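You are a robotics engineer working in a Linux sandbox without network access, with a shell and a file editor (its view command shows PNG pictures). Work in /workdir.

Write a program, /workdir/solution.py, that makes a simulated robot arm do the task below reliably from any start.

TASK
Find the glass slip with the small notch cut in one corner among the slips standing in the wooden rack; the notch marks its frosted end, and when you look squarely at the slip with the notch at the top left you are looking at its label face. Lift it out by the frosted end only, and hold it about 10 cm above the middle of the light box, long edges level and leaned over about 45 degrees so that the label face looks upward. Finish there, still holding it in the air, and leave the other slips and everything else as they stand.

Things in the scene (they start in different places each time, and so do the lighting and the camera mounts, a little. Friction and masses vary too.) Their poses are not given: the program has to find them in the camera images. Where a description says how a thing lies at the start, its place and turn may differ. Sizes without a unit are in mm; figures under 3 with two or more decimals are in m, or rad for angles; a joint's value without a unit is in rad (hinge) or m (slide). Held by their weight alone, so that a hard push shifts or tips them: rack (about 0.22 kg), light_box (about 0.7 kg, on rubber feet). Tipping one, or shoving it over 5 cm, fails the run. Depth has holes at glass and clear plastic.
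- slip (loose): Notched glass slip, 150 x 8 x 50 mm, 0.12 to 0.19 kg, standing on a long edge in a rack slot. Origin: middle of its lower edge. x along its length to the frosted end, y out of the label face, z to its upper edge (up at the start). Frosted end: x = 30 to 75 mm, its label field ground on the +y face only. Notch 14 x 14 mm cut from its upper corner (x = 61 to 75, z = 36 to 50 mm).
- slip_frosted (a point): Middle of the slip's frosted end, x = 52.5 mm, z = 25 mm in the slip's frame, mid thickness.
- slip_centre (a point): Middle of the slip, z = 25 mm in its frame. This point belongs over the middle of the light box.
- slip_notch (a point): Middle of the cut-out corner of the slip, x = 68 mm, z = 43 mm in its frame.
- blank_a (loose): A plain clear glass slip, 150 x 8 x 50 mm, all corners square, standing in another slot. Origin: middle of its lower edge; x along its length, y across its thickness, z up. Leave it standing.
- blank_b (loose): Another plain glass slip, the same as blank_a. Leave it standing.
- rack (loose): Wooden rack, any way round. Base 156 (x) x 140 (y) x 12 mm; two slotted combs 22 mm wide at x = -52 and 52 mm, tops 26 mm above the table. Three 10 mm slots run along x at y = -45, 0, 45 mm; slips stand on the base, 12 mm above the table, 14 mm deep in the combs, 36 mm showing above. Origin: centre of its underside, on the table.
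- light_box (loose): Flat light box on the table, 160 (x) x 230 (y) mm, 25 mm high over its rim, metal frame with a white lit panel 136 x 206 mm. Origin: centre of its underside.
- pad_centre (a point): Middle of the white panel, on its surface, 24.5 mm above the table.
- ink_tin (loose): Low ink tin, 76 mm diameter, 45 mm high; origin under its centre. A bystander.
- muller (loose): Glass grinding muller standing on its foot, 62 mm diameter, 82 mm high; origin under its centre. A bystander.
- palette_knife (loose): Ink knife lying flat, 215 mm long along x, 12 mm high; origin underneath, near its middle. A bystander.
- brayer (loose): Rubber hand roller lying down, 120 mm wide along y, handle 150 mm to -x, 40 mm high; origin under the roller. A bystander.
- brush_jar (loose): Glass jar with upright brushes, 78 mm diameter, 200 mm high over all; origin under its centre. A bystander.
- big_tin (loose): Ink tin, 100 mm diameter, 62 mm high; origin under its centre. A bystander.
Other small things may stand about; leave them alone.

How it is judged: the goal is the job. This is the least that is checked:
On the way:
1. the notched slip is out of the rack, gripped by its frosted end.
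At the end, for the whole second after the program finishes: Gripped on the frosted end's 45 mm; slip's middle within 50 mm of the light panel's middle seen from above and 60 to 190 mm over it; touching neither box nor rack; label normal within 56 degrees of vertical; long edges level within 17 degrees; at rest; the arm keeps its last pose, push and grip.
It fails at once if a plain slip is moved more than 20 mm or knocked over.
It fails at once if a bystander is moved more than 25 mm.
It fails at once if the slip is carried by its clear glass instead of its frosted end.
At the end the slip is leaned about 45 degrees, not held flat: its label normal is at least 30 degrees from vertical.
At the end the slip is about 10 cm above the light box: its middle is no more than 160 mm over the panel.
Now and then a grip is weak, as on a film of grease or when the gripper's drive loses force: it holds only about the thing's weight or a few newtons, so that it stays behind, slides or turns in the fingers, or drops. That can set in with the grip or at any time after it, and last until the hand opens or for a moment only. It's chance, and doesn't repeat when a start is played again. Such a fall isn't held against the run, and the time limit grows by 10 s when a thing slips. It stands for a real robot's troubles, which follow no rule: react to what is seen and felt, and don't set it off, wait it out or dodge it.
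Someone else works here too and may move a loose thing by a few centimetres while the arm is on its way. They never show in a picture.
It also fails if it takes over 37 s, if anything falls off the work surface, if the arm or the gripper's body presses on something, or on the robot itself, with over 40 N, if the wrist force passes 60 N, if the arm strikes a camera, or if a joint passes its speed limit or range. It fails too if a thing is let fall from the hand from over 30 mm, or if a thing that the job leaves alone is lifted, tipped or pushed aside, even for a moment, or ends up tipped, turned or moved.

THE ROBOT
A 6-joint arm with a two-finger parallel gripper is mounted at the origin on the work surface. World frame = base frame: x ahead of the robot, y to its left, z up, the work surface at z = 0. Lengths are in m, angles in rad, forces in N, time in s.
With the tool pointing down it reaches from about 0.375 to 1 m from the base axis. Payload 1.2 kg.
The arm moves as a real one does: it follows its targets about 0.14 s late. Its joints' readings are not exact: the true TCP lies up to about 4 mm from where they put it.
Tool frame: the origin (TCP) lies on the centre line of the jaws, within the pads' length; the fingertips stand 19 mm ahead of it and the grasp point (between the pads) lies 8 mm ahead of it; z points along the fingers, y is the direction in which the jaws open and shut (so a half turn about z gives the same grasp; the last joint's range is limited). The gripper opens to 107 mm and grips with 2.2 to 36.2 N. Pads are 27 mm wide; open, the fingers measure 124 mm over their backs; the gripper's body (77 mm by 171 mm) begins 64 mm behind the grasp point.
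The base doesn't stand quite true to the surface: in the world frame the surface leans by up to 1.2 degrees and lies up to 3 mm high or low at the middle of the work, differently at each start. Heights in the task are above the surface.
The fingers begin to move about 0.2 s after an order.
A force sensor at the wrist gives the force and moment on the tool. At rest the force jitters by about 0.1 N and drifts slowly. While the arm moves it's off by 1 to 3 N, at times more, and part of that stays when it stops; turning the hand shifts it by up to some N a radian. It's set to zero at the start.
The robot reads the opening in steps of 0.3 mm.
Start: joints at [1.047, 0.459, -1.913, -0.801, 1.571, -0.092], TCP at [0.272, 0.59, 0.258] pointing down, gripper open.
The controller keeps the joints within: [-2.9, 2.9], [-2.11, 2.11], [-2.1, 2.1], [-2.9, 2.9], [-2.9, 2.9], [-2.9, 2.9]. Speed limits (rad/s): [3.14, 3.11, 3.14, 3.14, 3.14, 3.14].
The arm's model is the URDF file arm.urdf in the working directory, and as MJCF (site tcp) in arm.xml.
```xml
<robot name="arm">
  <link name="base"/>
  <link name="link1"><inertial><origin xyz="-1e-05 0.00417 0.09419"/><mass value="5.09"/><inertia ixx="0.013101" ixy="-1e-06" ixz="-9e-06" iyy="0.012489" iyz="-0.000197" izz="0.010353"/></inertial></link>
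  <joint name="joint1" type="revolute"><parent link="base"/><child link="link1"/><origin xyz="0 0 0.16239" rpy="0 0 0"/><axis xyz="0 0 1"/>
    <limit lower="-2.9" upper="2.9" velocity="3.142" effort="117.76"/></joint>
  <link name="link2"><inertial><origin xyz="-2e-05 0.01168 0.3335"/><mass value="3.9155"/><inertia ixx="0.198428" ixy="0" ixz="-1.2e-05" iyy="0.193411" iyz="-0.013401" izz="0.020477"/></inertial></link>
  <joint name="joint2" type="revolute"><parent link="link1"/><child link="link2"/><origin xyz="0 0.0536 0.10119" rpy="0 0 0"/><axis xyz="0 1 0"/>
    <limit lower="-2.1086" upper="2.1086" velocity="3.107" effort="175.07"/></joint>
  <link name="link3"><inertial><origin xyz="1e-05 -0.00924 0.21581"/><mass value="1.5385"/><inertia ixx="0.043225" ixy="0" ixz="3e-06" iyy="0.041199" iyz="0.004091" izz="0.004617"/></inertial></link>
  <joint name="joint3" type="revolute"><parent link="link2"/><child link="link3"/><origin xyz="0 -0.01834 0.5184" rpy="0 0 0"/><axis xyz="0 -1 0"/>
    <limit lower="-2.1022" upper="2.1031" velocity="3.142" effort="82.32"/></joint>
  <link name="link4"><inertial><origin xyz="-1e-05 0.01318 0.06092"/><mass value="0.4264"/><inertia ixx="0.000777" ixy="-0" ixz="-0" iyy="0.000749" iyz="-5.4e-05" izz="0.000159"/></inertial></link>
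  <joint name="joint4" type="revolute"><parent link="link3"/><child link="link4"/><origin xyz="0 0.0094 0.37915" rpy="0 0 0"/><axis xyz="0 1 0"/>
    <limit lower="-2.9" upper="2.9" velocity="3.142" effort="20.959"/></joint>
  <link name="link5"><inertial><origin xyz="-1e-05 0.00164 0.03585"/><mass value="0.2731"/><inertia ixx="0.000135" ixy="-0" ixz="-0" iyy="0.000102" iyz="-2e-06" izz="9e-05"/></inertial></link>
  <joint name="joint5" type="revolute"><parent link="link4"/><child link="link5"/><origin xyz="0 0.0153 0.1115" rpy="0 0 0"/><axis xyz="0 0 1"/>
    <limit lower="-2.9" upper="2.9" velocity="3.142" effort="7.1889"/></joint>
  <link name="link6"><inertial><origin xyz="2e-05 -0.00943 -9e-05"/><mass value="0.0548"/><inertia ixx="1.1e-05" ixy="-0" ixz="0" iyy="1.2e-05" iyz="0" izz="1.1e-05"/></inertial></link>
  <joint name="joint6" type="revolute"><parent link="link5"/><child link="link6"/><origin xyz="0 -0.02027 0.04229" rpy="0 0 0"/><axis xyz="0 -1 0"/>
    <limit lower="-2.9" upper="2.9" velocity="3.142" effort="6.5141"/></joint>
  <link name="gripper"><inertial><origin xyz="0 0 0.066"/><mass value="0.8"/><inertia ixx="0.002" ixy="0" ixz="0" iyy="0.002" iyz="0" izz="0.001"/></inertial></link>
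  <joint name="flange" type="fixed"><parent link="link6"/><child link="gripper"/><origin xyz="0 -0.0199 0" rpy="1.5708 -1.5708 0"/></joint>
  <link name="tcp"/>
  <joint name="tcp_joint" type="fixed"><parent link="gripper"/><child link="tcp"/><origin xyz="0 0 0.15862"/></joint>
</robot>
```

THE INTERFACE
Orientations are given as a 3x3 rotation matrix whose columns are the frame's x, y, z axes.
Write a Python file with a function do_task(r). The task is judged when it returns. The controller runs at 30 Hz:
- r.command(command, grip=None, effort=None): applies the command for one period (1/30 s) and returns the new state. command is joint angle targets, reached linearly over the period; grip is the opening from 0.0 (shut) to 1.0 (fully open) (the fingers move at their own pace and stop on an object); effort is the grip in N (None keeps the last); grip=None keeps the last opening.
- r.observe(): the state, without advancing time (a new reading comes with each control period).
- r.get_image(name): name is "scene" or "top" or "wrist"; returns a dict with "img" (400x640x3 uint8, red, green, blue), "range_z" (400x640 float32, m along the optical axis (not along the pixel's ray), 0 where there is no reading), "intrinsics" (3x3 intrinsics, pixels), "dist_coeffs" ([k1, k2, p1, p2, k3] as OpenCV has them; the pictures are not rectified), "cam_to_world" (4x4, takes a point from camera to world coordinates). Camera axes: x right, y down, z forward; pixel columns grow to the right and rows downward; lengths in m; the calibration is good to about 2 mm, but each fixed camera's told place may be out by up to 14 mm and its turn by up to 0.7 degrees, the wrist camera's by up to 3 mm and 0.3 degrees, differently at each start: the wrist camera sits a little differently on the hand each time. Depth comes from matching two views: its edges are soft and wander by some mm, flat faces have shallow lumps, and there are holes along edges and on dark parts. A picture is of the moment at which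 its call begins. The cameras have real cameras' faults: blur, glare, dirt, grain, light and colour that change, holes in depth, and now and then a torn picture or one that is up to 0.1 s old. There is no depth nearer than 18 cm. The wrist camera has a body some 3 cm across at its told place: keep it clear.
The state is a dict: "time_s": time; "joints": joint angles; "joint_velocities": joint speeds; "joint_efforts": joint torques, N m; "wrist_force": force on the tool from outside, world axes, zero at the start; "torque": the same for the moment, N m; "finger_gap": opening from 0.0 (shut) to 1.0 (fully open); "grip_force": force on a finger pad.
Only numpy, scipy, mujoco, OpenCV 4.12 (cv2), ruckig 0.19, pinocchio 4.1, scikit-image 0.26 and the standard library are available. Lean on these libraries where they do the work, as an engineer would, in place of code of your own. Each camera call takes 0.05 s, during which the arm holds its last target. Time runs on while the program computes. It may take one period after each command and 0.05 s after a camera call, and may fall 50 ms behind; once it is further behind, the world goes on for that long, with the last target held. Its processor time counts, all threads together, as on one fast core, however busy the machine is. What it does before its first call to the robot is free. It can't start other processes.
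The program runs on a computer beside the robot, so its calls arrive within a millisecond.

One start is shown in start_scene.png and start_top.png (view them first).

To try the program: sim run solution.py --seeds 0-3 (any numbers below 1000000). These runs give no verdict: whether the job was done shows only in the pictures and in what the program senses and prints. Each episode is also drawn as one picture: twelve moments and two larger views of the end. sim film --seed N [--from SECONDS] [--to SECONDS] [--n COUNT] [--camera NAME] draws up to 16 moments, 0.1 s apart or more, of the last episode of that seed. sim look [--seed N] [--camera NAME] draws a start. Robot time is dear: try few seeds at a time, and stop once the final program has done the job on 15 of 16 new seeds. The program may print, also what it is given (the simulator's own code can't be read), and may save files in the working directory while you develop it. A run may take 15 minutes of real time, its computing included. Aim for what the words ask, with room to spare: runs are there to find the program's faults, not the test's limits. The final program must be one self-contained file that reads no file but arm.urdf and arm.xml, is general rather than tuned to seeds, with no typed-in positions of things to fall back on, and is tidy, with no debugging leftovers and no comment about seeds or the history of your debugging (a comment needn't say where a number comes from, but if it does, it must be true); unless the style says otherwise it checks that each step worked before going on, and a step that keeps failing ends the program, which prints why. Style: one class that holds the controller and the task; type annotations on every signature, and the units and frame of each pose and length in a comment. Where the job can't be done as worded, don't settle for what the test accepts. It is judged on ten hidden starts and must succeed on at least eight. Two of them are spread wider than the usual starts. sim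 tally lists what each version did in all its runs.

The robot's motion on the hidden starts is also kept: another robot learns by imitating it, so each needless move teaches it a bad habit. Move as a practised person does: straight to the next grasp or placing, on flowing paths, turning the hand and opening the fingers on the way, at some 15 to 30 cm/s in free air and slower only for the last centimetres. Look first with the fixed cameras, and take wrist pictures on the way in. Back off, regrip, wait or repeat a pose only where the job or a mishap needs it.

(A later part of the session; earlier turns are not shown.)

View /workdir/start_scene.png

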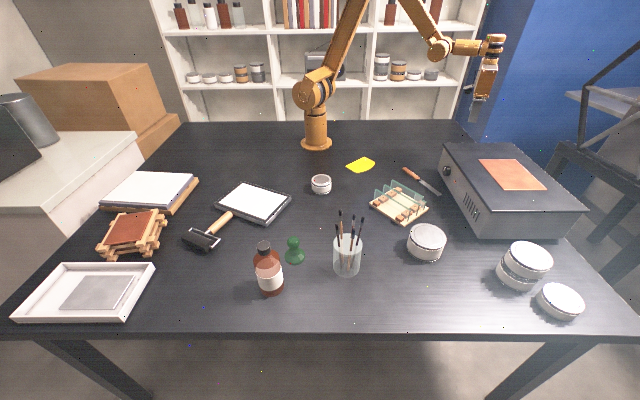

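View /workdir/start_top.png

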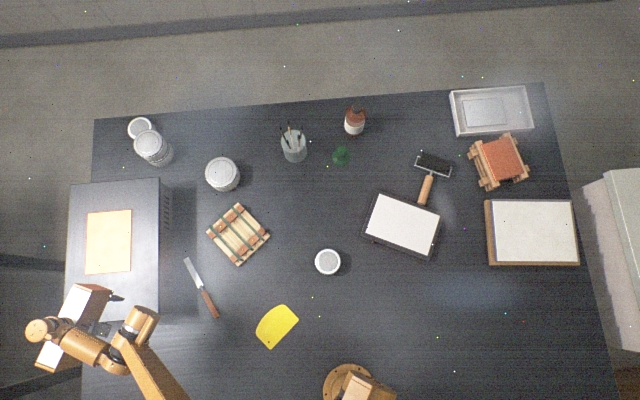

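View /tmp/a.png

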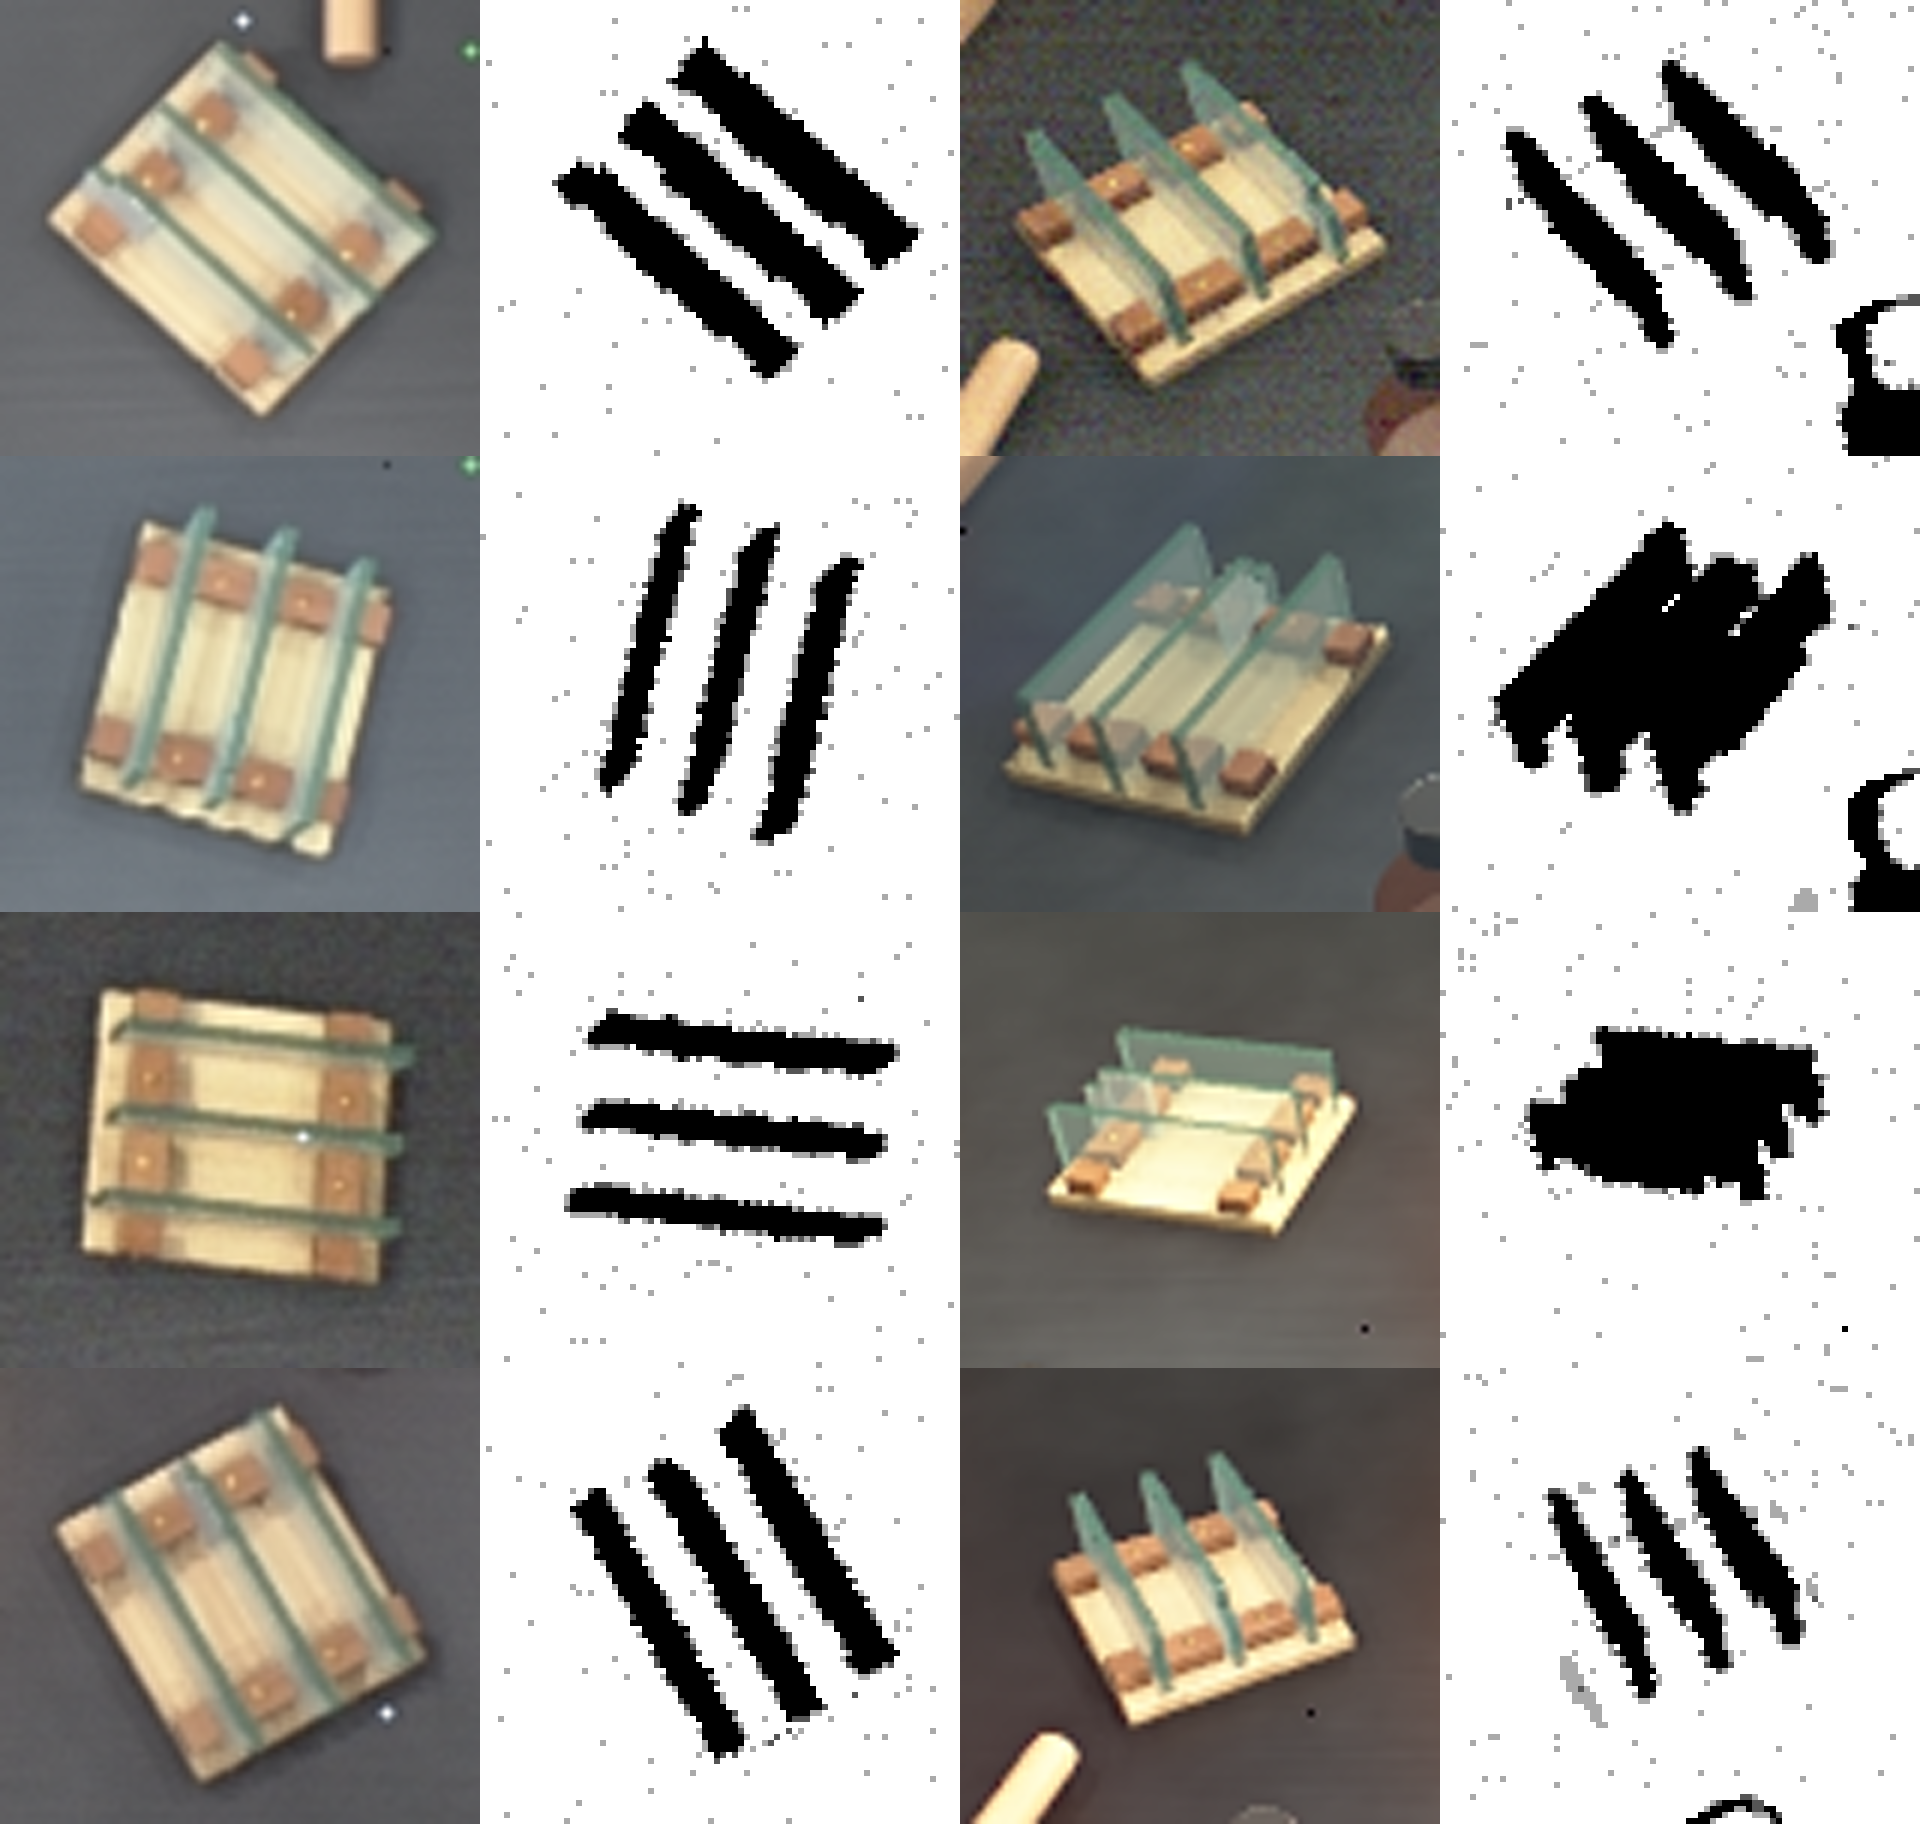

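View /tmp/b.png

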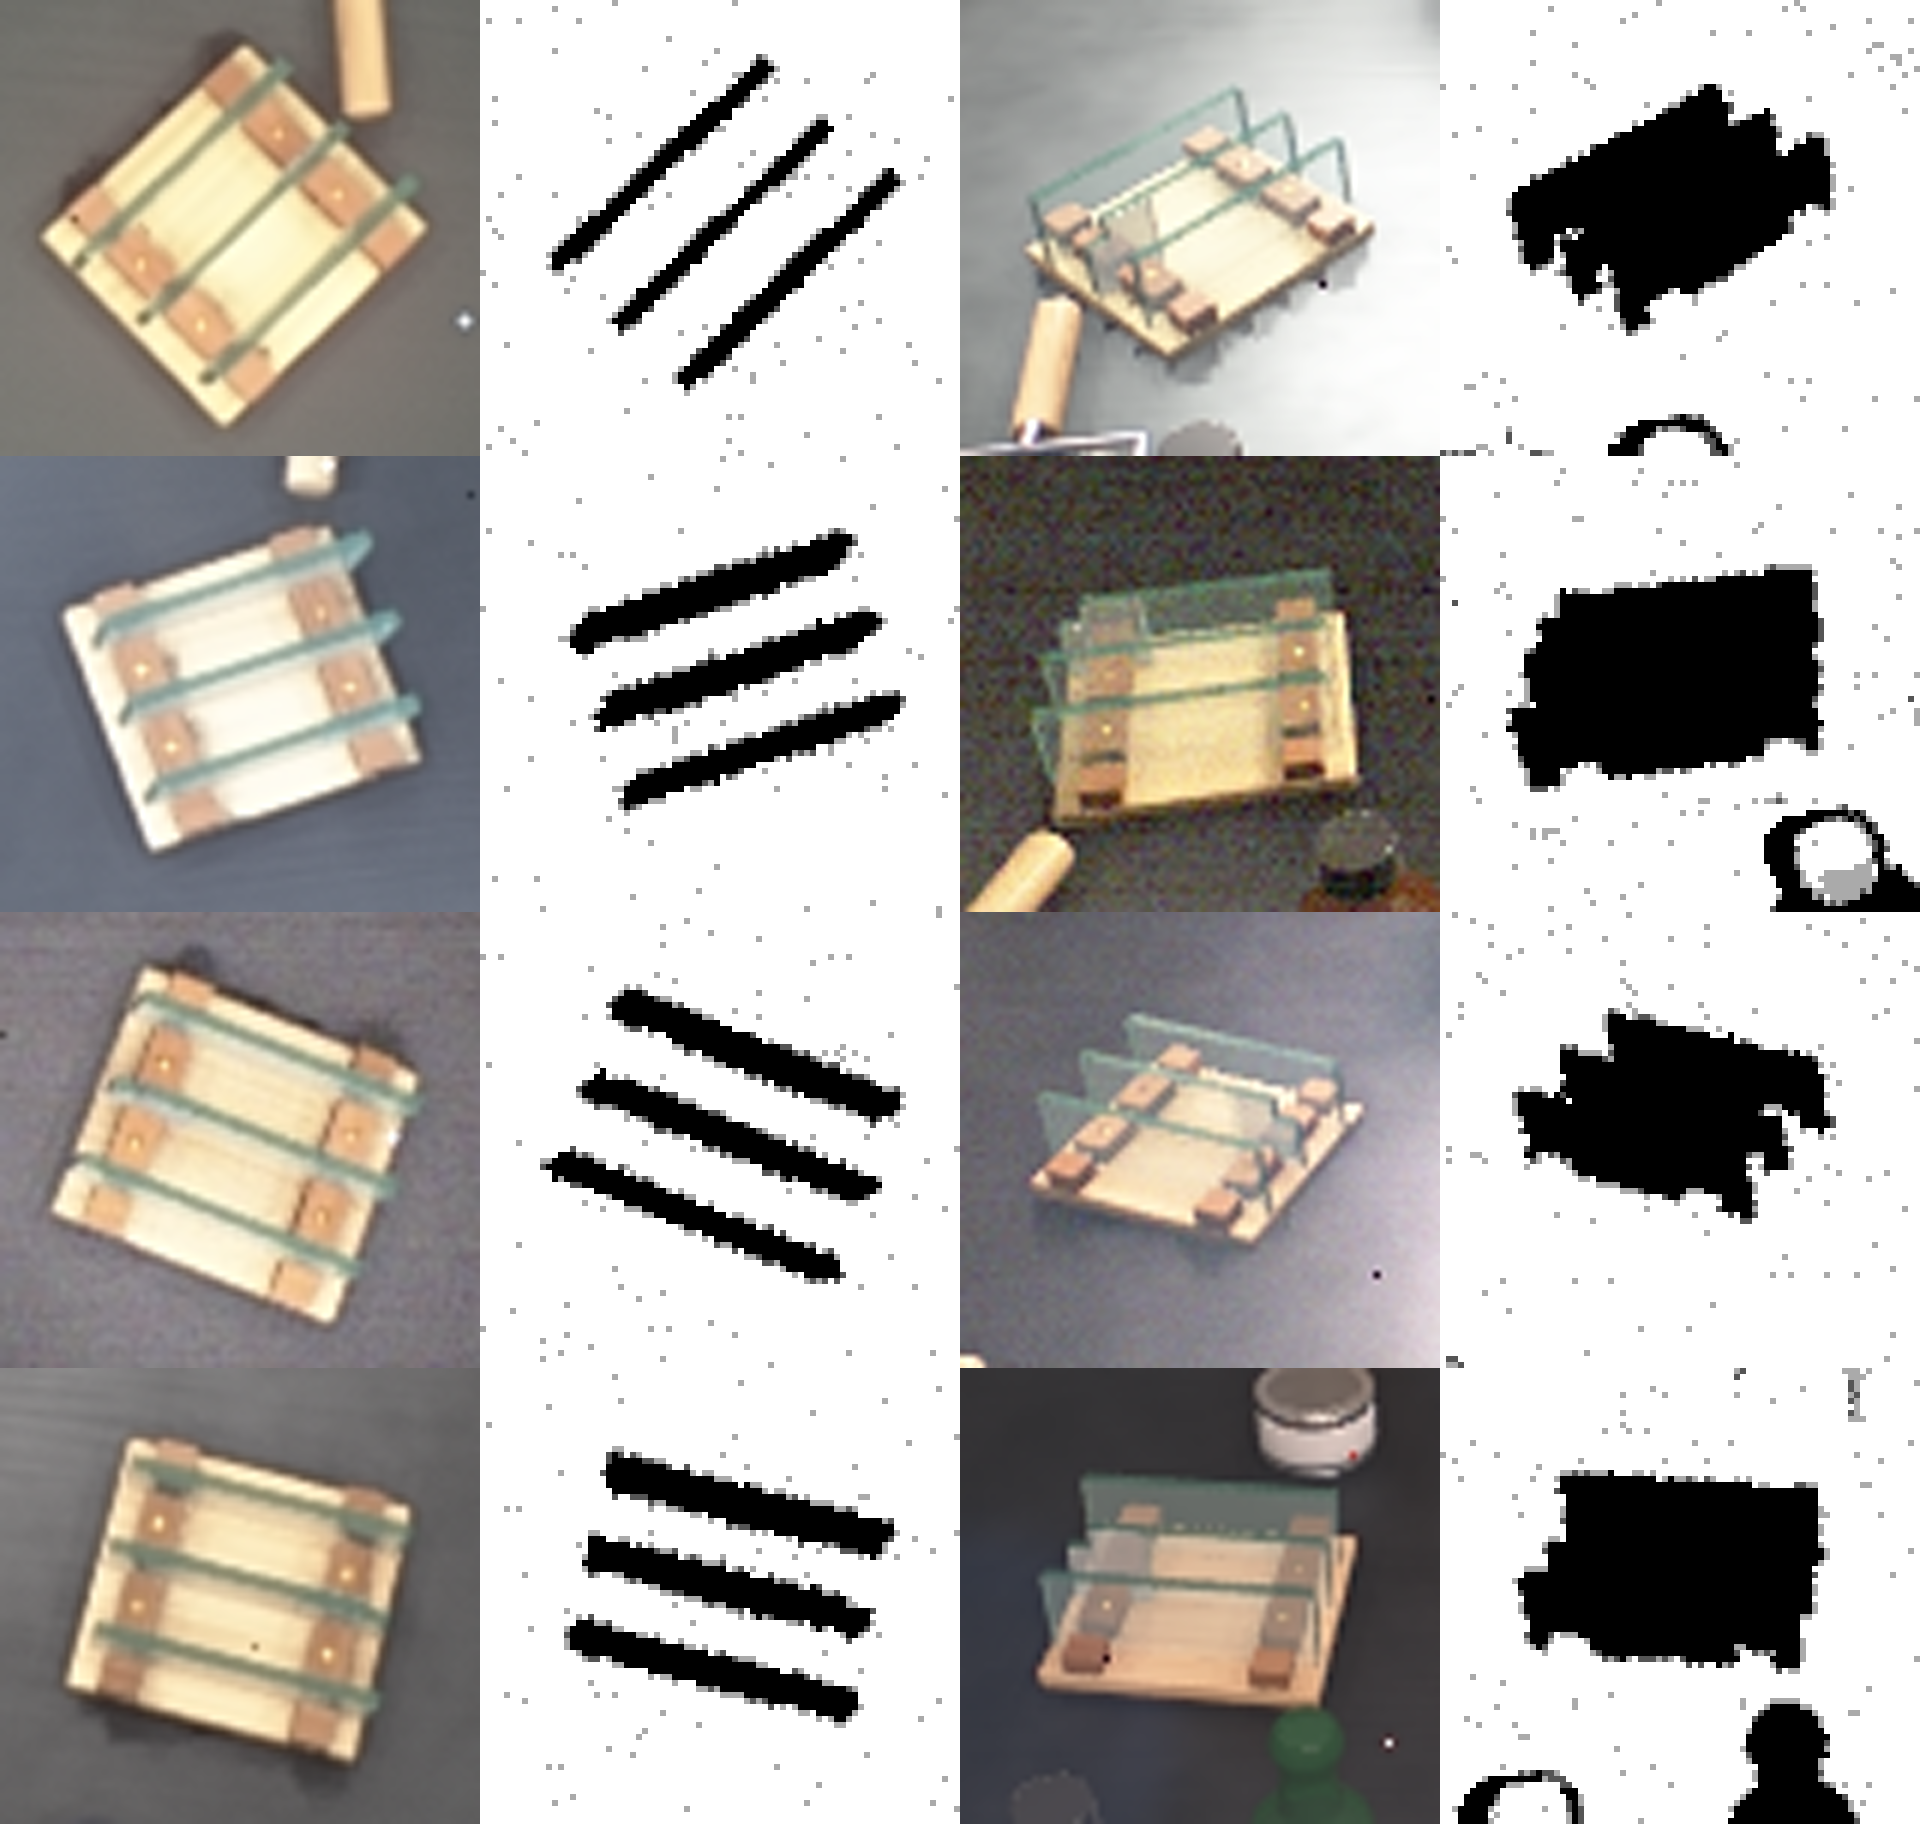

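```bash
cd /workdir; cat > dev/p0.py <<'E'
import pickle,cv2,numpy as np,time
from types import SimpleNamespace as NS
cv2.setNumThreads(1)
_r={}
def view(n,c):
    K=np.array(c['intrinsics']);dist=np.array(c['dist_coeffs'])
    if n not in _r:
        u,v=np.meshgrid(np.arange(0,640.,2),np.arange(0,400.,2))
        xy=cv2.undistortPoints(np.dstack([u,v]).reshape(-1,1,2),K,dist).reshape(200,320,2)
        _r[n]=np.dstack([xy,np.ones((200,320))])
    T=np.array(c['cam_to_world']);z=c['range_z']
    P=(_r[n]*z[::2,::2,None])@T[:3,:3].T+T[:3,3]
    return NS(n=n,K=K,dist=dist,T=T,z=z,img=c['img'],P=P,ok=z[::2,::2]>0)
def project(v,P):
    p=(P-v.T[:3,3])@v.T[:3,:3]; x=p[...,0]/p[...,2];y=p[...,1]/p[...,2]
    k1,k2,p1,p2,k3=v.dist;r=x*x+y*y;s=1+r*(k1+r*(k2+r*k3))
    return np.stack([v.K[0,0]*(x*s+2*p1*x*y+p2*(r+2*x*x))+v.K[0,2],v.K[1,1]*(y*s+p1*(r+2*y*y)+2*p2*x*y)+v.K[1,2]],-1)
def plane(v):
    P=v.P[::2,::2][v.ok[::2,::2]];P=P[(abs(P[:,2])<.06)&(np.hypot(P[:,0],P[:,1])<1)]
    c=np.array([0,0,np.median(P[:,2])]);A=np.c_[P[:,:2],np.ones(len(P))]
    for tol in(.025,.015,.008,.005,.005):
        m=abs(A@c-P[:,2])<tol;c=np.linalg.lstsq(A[m],P[m,2],rcond=None)[0]
    return c
res=.004
gx,gy=np.meshgrid(np.arange(.15,1.05,res),np.arange(-.75,.75,res),indexing='ij')
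def rect(v,c,im,h):
    uv=project(v,np.dstack([gx,gy,c[0]*gx+c[1]*gy+c[2]+h])).astype('f4')
    return cv2.remap(im,uv,None,cv2.INTER_LINEAR)
def find_rack(v,c):
    m=rect(v,c,(v.z==0).astype('f4'),.04)
    a,b=np.meshgrid(*[np.arange(-30,31)*res]*2,indexing='ij');best=(-9,)
    for yaw in np.arange(0,np.pi,np.pi/45):
        x=a*np.cos(yaw)+b*np.sin(yaw);y=-a*np.sin(yaw)+b*np.cos(yaw)
        d=np.minimum(abs(y),abs(abs(y)-.045))
        pos=(abs(x)<.072)&(d<.005);neg=(abs(x)<.1)&(abs(y)<.08)&((d>.016)|(abs(x)>.085))
        s=cv2.filter2D(m,-1,(pos/pos.sum()-neg/neg.sum()).astype('f4'))
        i=np.unravel_index(s.argmax(),s.shape)
        if s[i]>best[0]:best=(s[i],gx[i],gy[i],yaw)
    return best
if __name__=='__main__':
    np.set_printoptions(precision=4,suppress=True);ims=[]
    for i in range(8):
        d=pickle.load(open(f'data/s{i}.pkl','rb'))
        v=view('top',d['top'][0]);c=plane(v);t=time.time();b=find_rack(v,c)
        vs=view('scene',d['scene'][0]);cs=plane(vs)
        print(c,cs,np.array(b),time.time()-t)
        if i<3:
          for v,c in((v,c),(vs,cs)):
            h=v.P[...,2]-v.P[...,:2]@c[:2]-c[2]
            ims.append(cv2.resize(cv2.applyColorMap(np.clip((h+.01)/.07*255,0,255).astype('u1'),cv2.COLORMAP_TURBO)*v.ok[...,None].astype('u1'),None,fx=2.5,fy=2.5,interpolation=0))
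    cv2.imwrite('/tmp/a.png',np.vstack([np.hstack(ims[i:i+2]) for i in(0,2,4)]))
E
python dev/p0.py
```

View /tmp/a.png

```text
[-0.0031  0.0131  0.0038] [-0.0085  0.0195  0.0237] [ 0.9774  0.626  -0.286   0.7679] 0.20114374160766602
[-0.0195  0.0094 -0.0001] [-0.0149  0.0046 -0.0007] [ 0.9854  0.586  -0.262   2.7925] 0.19189071655273438
[ 0.0082  0.0164 -0.0006] [ 0.0038  0.025  -0.0112] [ 0.9612  0.41   -0.274   1.3963] 0.18959975242614746
[ 0.0172 -0.0021 -0.0101] [ 0.0221  0.0017 -0.022 ] [ 0.9918  0.482  -0.222   0.4887] 0.190460205078125
[-0.0155 -0.0021  0.    ] [-0.0183 -0.0028  0.0211] [ 0.8543  0.498  -0.182   2.3736] 0.18939781188964844
[-0.0016  0.0174 -0.0085] [-0.0052  0.0121  0.0062] [ 0.978   0.586  -0.25    1.8151] 0.18789434432983398
[-0.0133 -0.0052  0.009 ] [-0.0097  0.0047  0.0071] [ 0.9898  0.438  -0.234   1.1868] 0.18626880645751953
[ 0.0177  0.015  -0.0122] [0.0022 0.0197 0.0034] [ 0.9924  0.526  -0.082   1.3963] 0.18488788604736328
```

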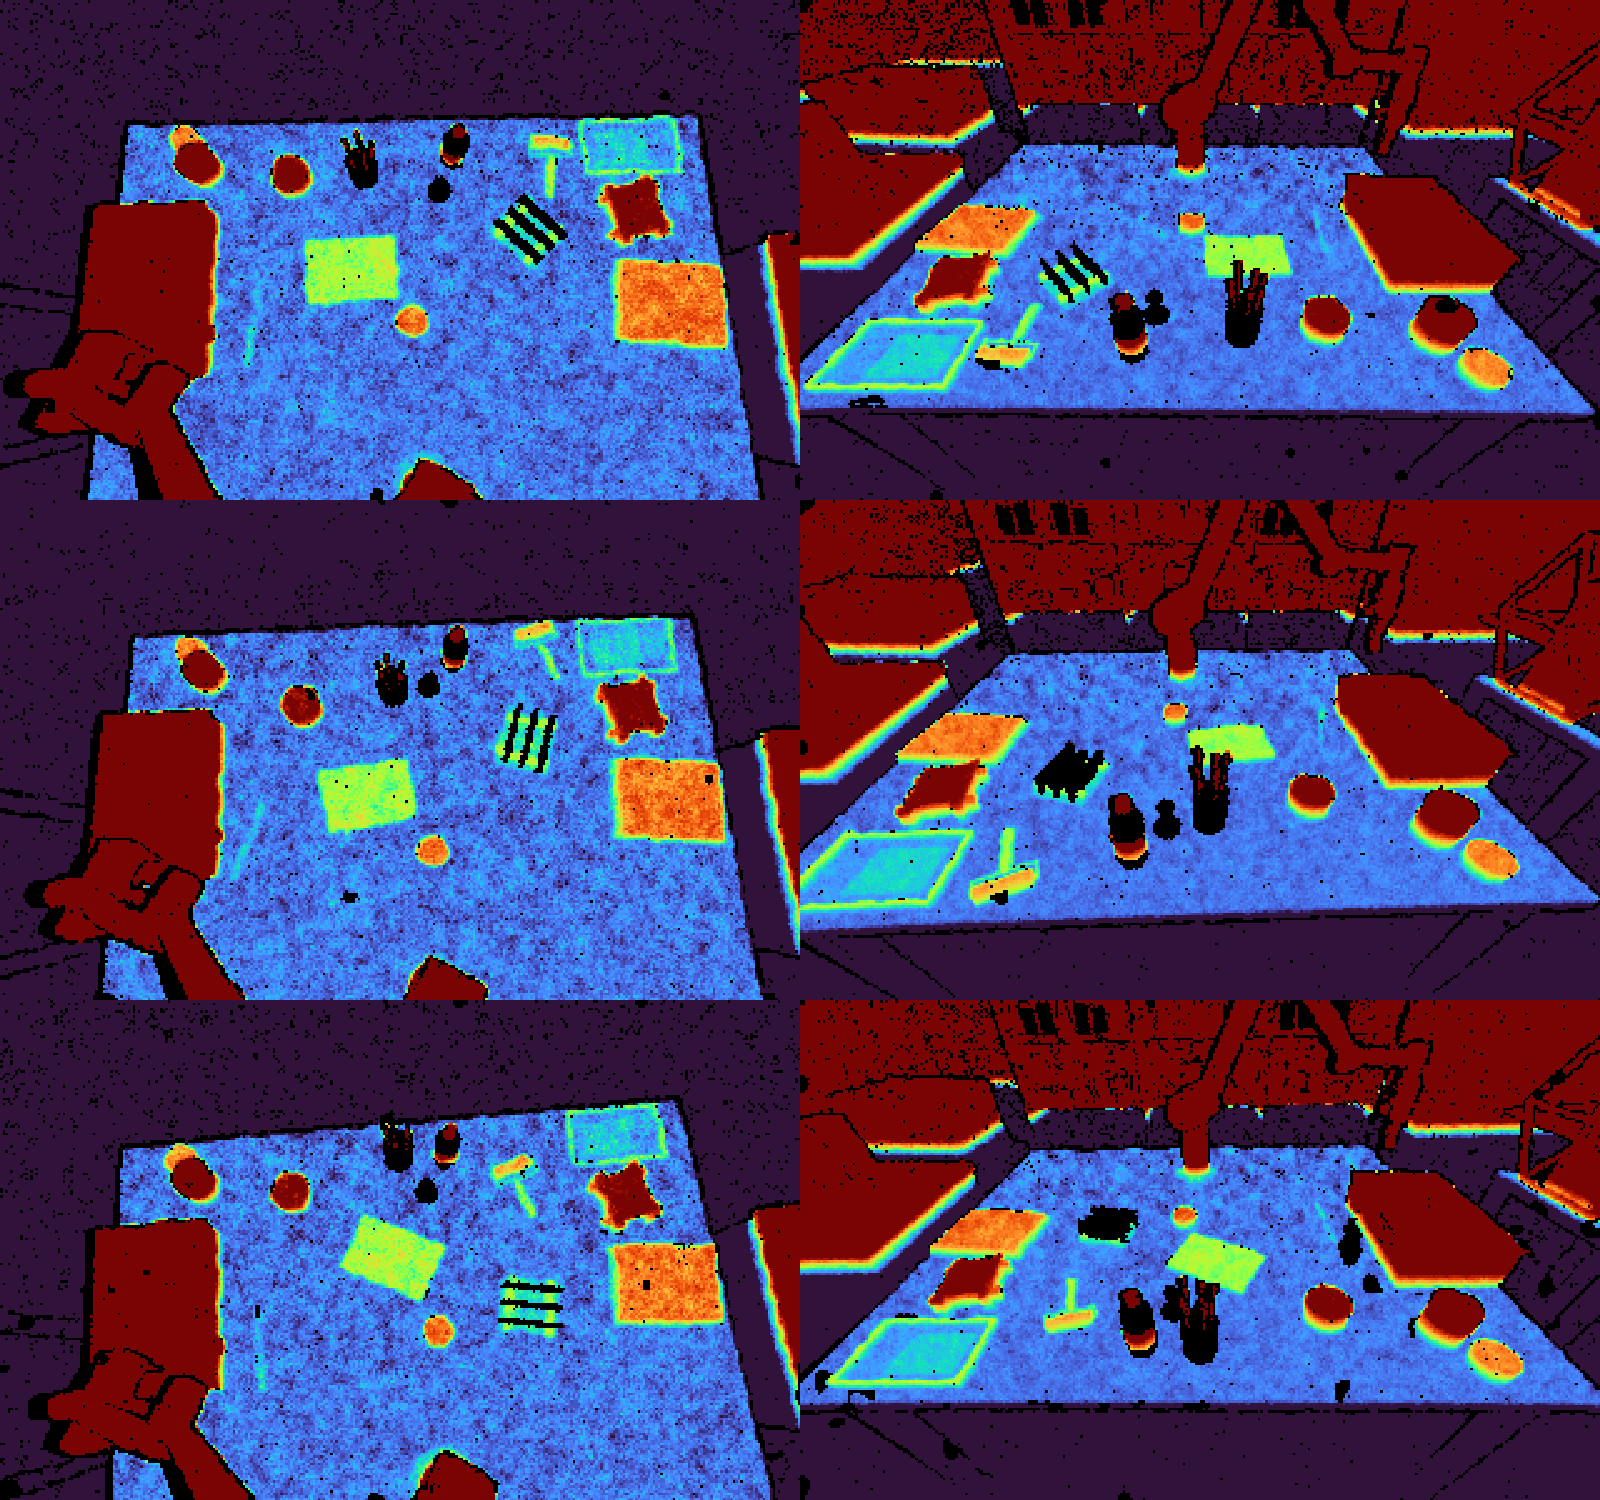

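```bash
cd /workdir; sed '/^if __name__/,$d' dev/p0.py > dev/fly.py; cat >> dev/fly.py <<'E'
import mujoco
from scipy.spatial.transform import Rotation as Ro
m=mujoco.MjModel.from_xml_path('arm.xml');dd=mujoco.MjData(m)
def fk(q):
    dd.qpos[:]=q;mujoco.mj_kinematics(m,dd);mujoco.mj_comPos(m,dd);return dd.site_xpos[0].copy(),dd.site_xmat[0].reshape(3,3).copy()
def ik(p,R,q):
    J=np.zeros((6,6))
    for _ in range(6):
        p0,R0=fk(q);mujoco.mj_jacSite(m,dd,J[:3],J[3:],0)
        q=q+np.linalg.solve(J,np.r_[p-p0,Ro.from_matrix(R@R0.T).as_rotvec()])
    return q
def do_task(r):
    log={'im':[],'st':[]}
    def pic(n):
        s=r.observe();c=r.get_image(n);log['im'].append((n,s,c));return c
    v=view('top',pic('top'));pic('scene');pic('wrist');c=plane(v);_,x,y,yaw=find_rack(v,c)
    q=np.array(r.observe()['joints']);p,R=fk(q);y0=np.arctan2(R[1,0],R[0,0])
    nat=np.arctan2(y,x);yaw=nat+(yaw-nat+np.pi/2)%np.pi-np.pi/2
    a=np.r_[p,y0];T=np.hypot(x-p[0],y-p[1])/.22
    mv=[(0,T,np.r_[x,y,.2,yaw]-a),(T-.8,1.6,np.r_[0,0,-.095,0])]
    for k in range(int((T+1.4)*30)):
        t=k/30;u=a.copy()
        for t0,d,D in mv:
            s=np.clip((t-t0)/d,0,1);u+=D*(3*s*s-2*s**3)
        q=ik(u[:3],Ro.from_euler('ZX',[u[3],np.pi]).as_matrix(),q)
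        log['st'].append((q,r.command(q,grip=1. if t<T else .3)))
        if t>T-1.6 and k%8==0:pic('wrist')
    tag='%d'%int(abs(v.T[0][3])*1e7);pickle.dump(log,open(f'/workdir/data/f_{tag}.pkl','wb'));print(tag)
E
sim run dev/fly.py --seeds 0-3;  i=0; for t in 3080746 3011952 2941952 2855230; do mv data/f_$t.pkl data/f$i.pkl; i=$((i+1)); done
cat > dev/v3.py <<'E'
import pickle,cv2,numpy as np,sys
for f,o in zip(sys.argv[1:],'abcd'):
    L=pickle.load(open(f,'rb'));ims=[]
    for n,s,c in L['im'][3:]:
        if n!='wrist':continue
        z=c['range_z'];d=cv2.applyColorMap(np.clip((z-.15)/.3*255,0,255).astype('u1'),cv2.COLORMAP_TURBO)*(z>0)[...,None].astype('u1')
        im=np.vstack([c['img'][...,::-1],d]).copy();cv2.putText(im,'%.2f'%s['time_s'],(5,20),0,.7,(0,0,255),2);ims.append(im)
    ims=[ims[i] for i in np.linspace(1,len(ims)-1,6).astype(int)]
    cv2.imwrite(f'/tmp/{o}.png',np.vstack([np.hstack(ims[:3]),np.hstack(ims[3:])]))
E
python dev/v3.py data/f0.pkl data/f2.pkl
```

View /tmp/a.png

View /tmp/b.png

```text
seed 0: ran (7.82 s, 0.16 s of it while the program computed)
  peaks (forces smoothed over 0.04 s; joint_speed as a share of its limit): {'wrist_N': 1.26, 'joint_speed': 0.22}
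  printed:
    3080746
seed 1: ran (7.62 s, 0.12 s of it while the program computed)
  peaks (forces smoothed over 0.04 s; joint_speed as a share of its limit): {'wrist_N': 1.34, 'joint_speed': 0.23}
  printed:
    3011952
seed 2: ran (7.48 s, 0.15 s of it while the program computed)
  peaks (forces smoothed over 0.04 s; joint_speed as a share of its limit): {'wrist_N': 1.84, 'joint_speed': 0.29}
  printed:
    2941952
seed 3: ran (7.35 s, 0.15 s of it while the program computed)
  peaks (forces smoothed over 0.04 s; joint_speed as a share of its limit): {'wrist_N': 1.6, 'joint_speed': 0.25}
  printed:
    2855230
seed 0 drawn, picture: /workdir/pics/film_12_0.png
seed 1 drawn, picture: /workdir/pics/film_12_1.png
seed 2 drawn, picture: /workdir/pics/film_12_2.png
seed 3 drawn, picture: /workdir/pics/film_12_3.png
4 run
```

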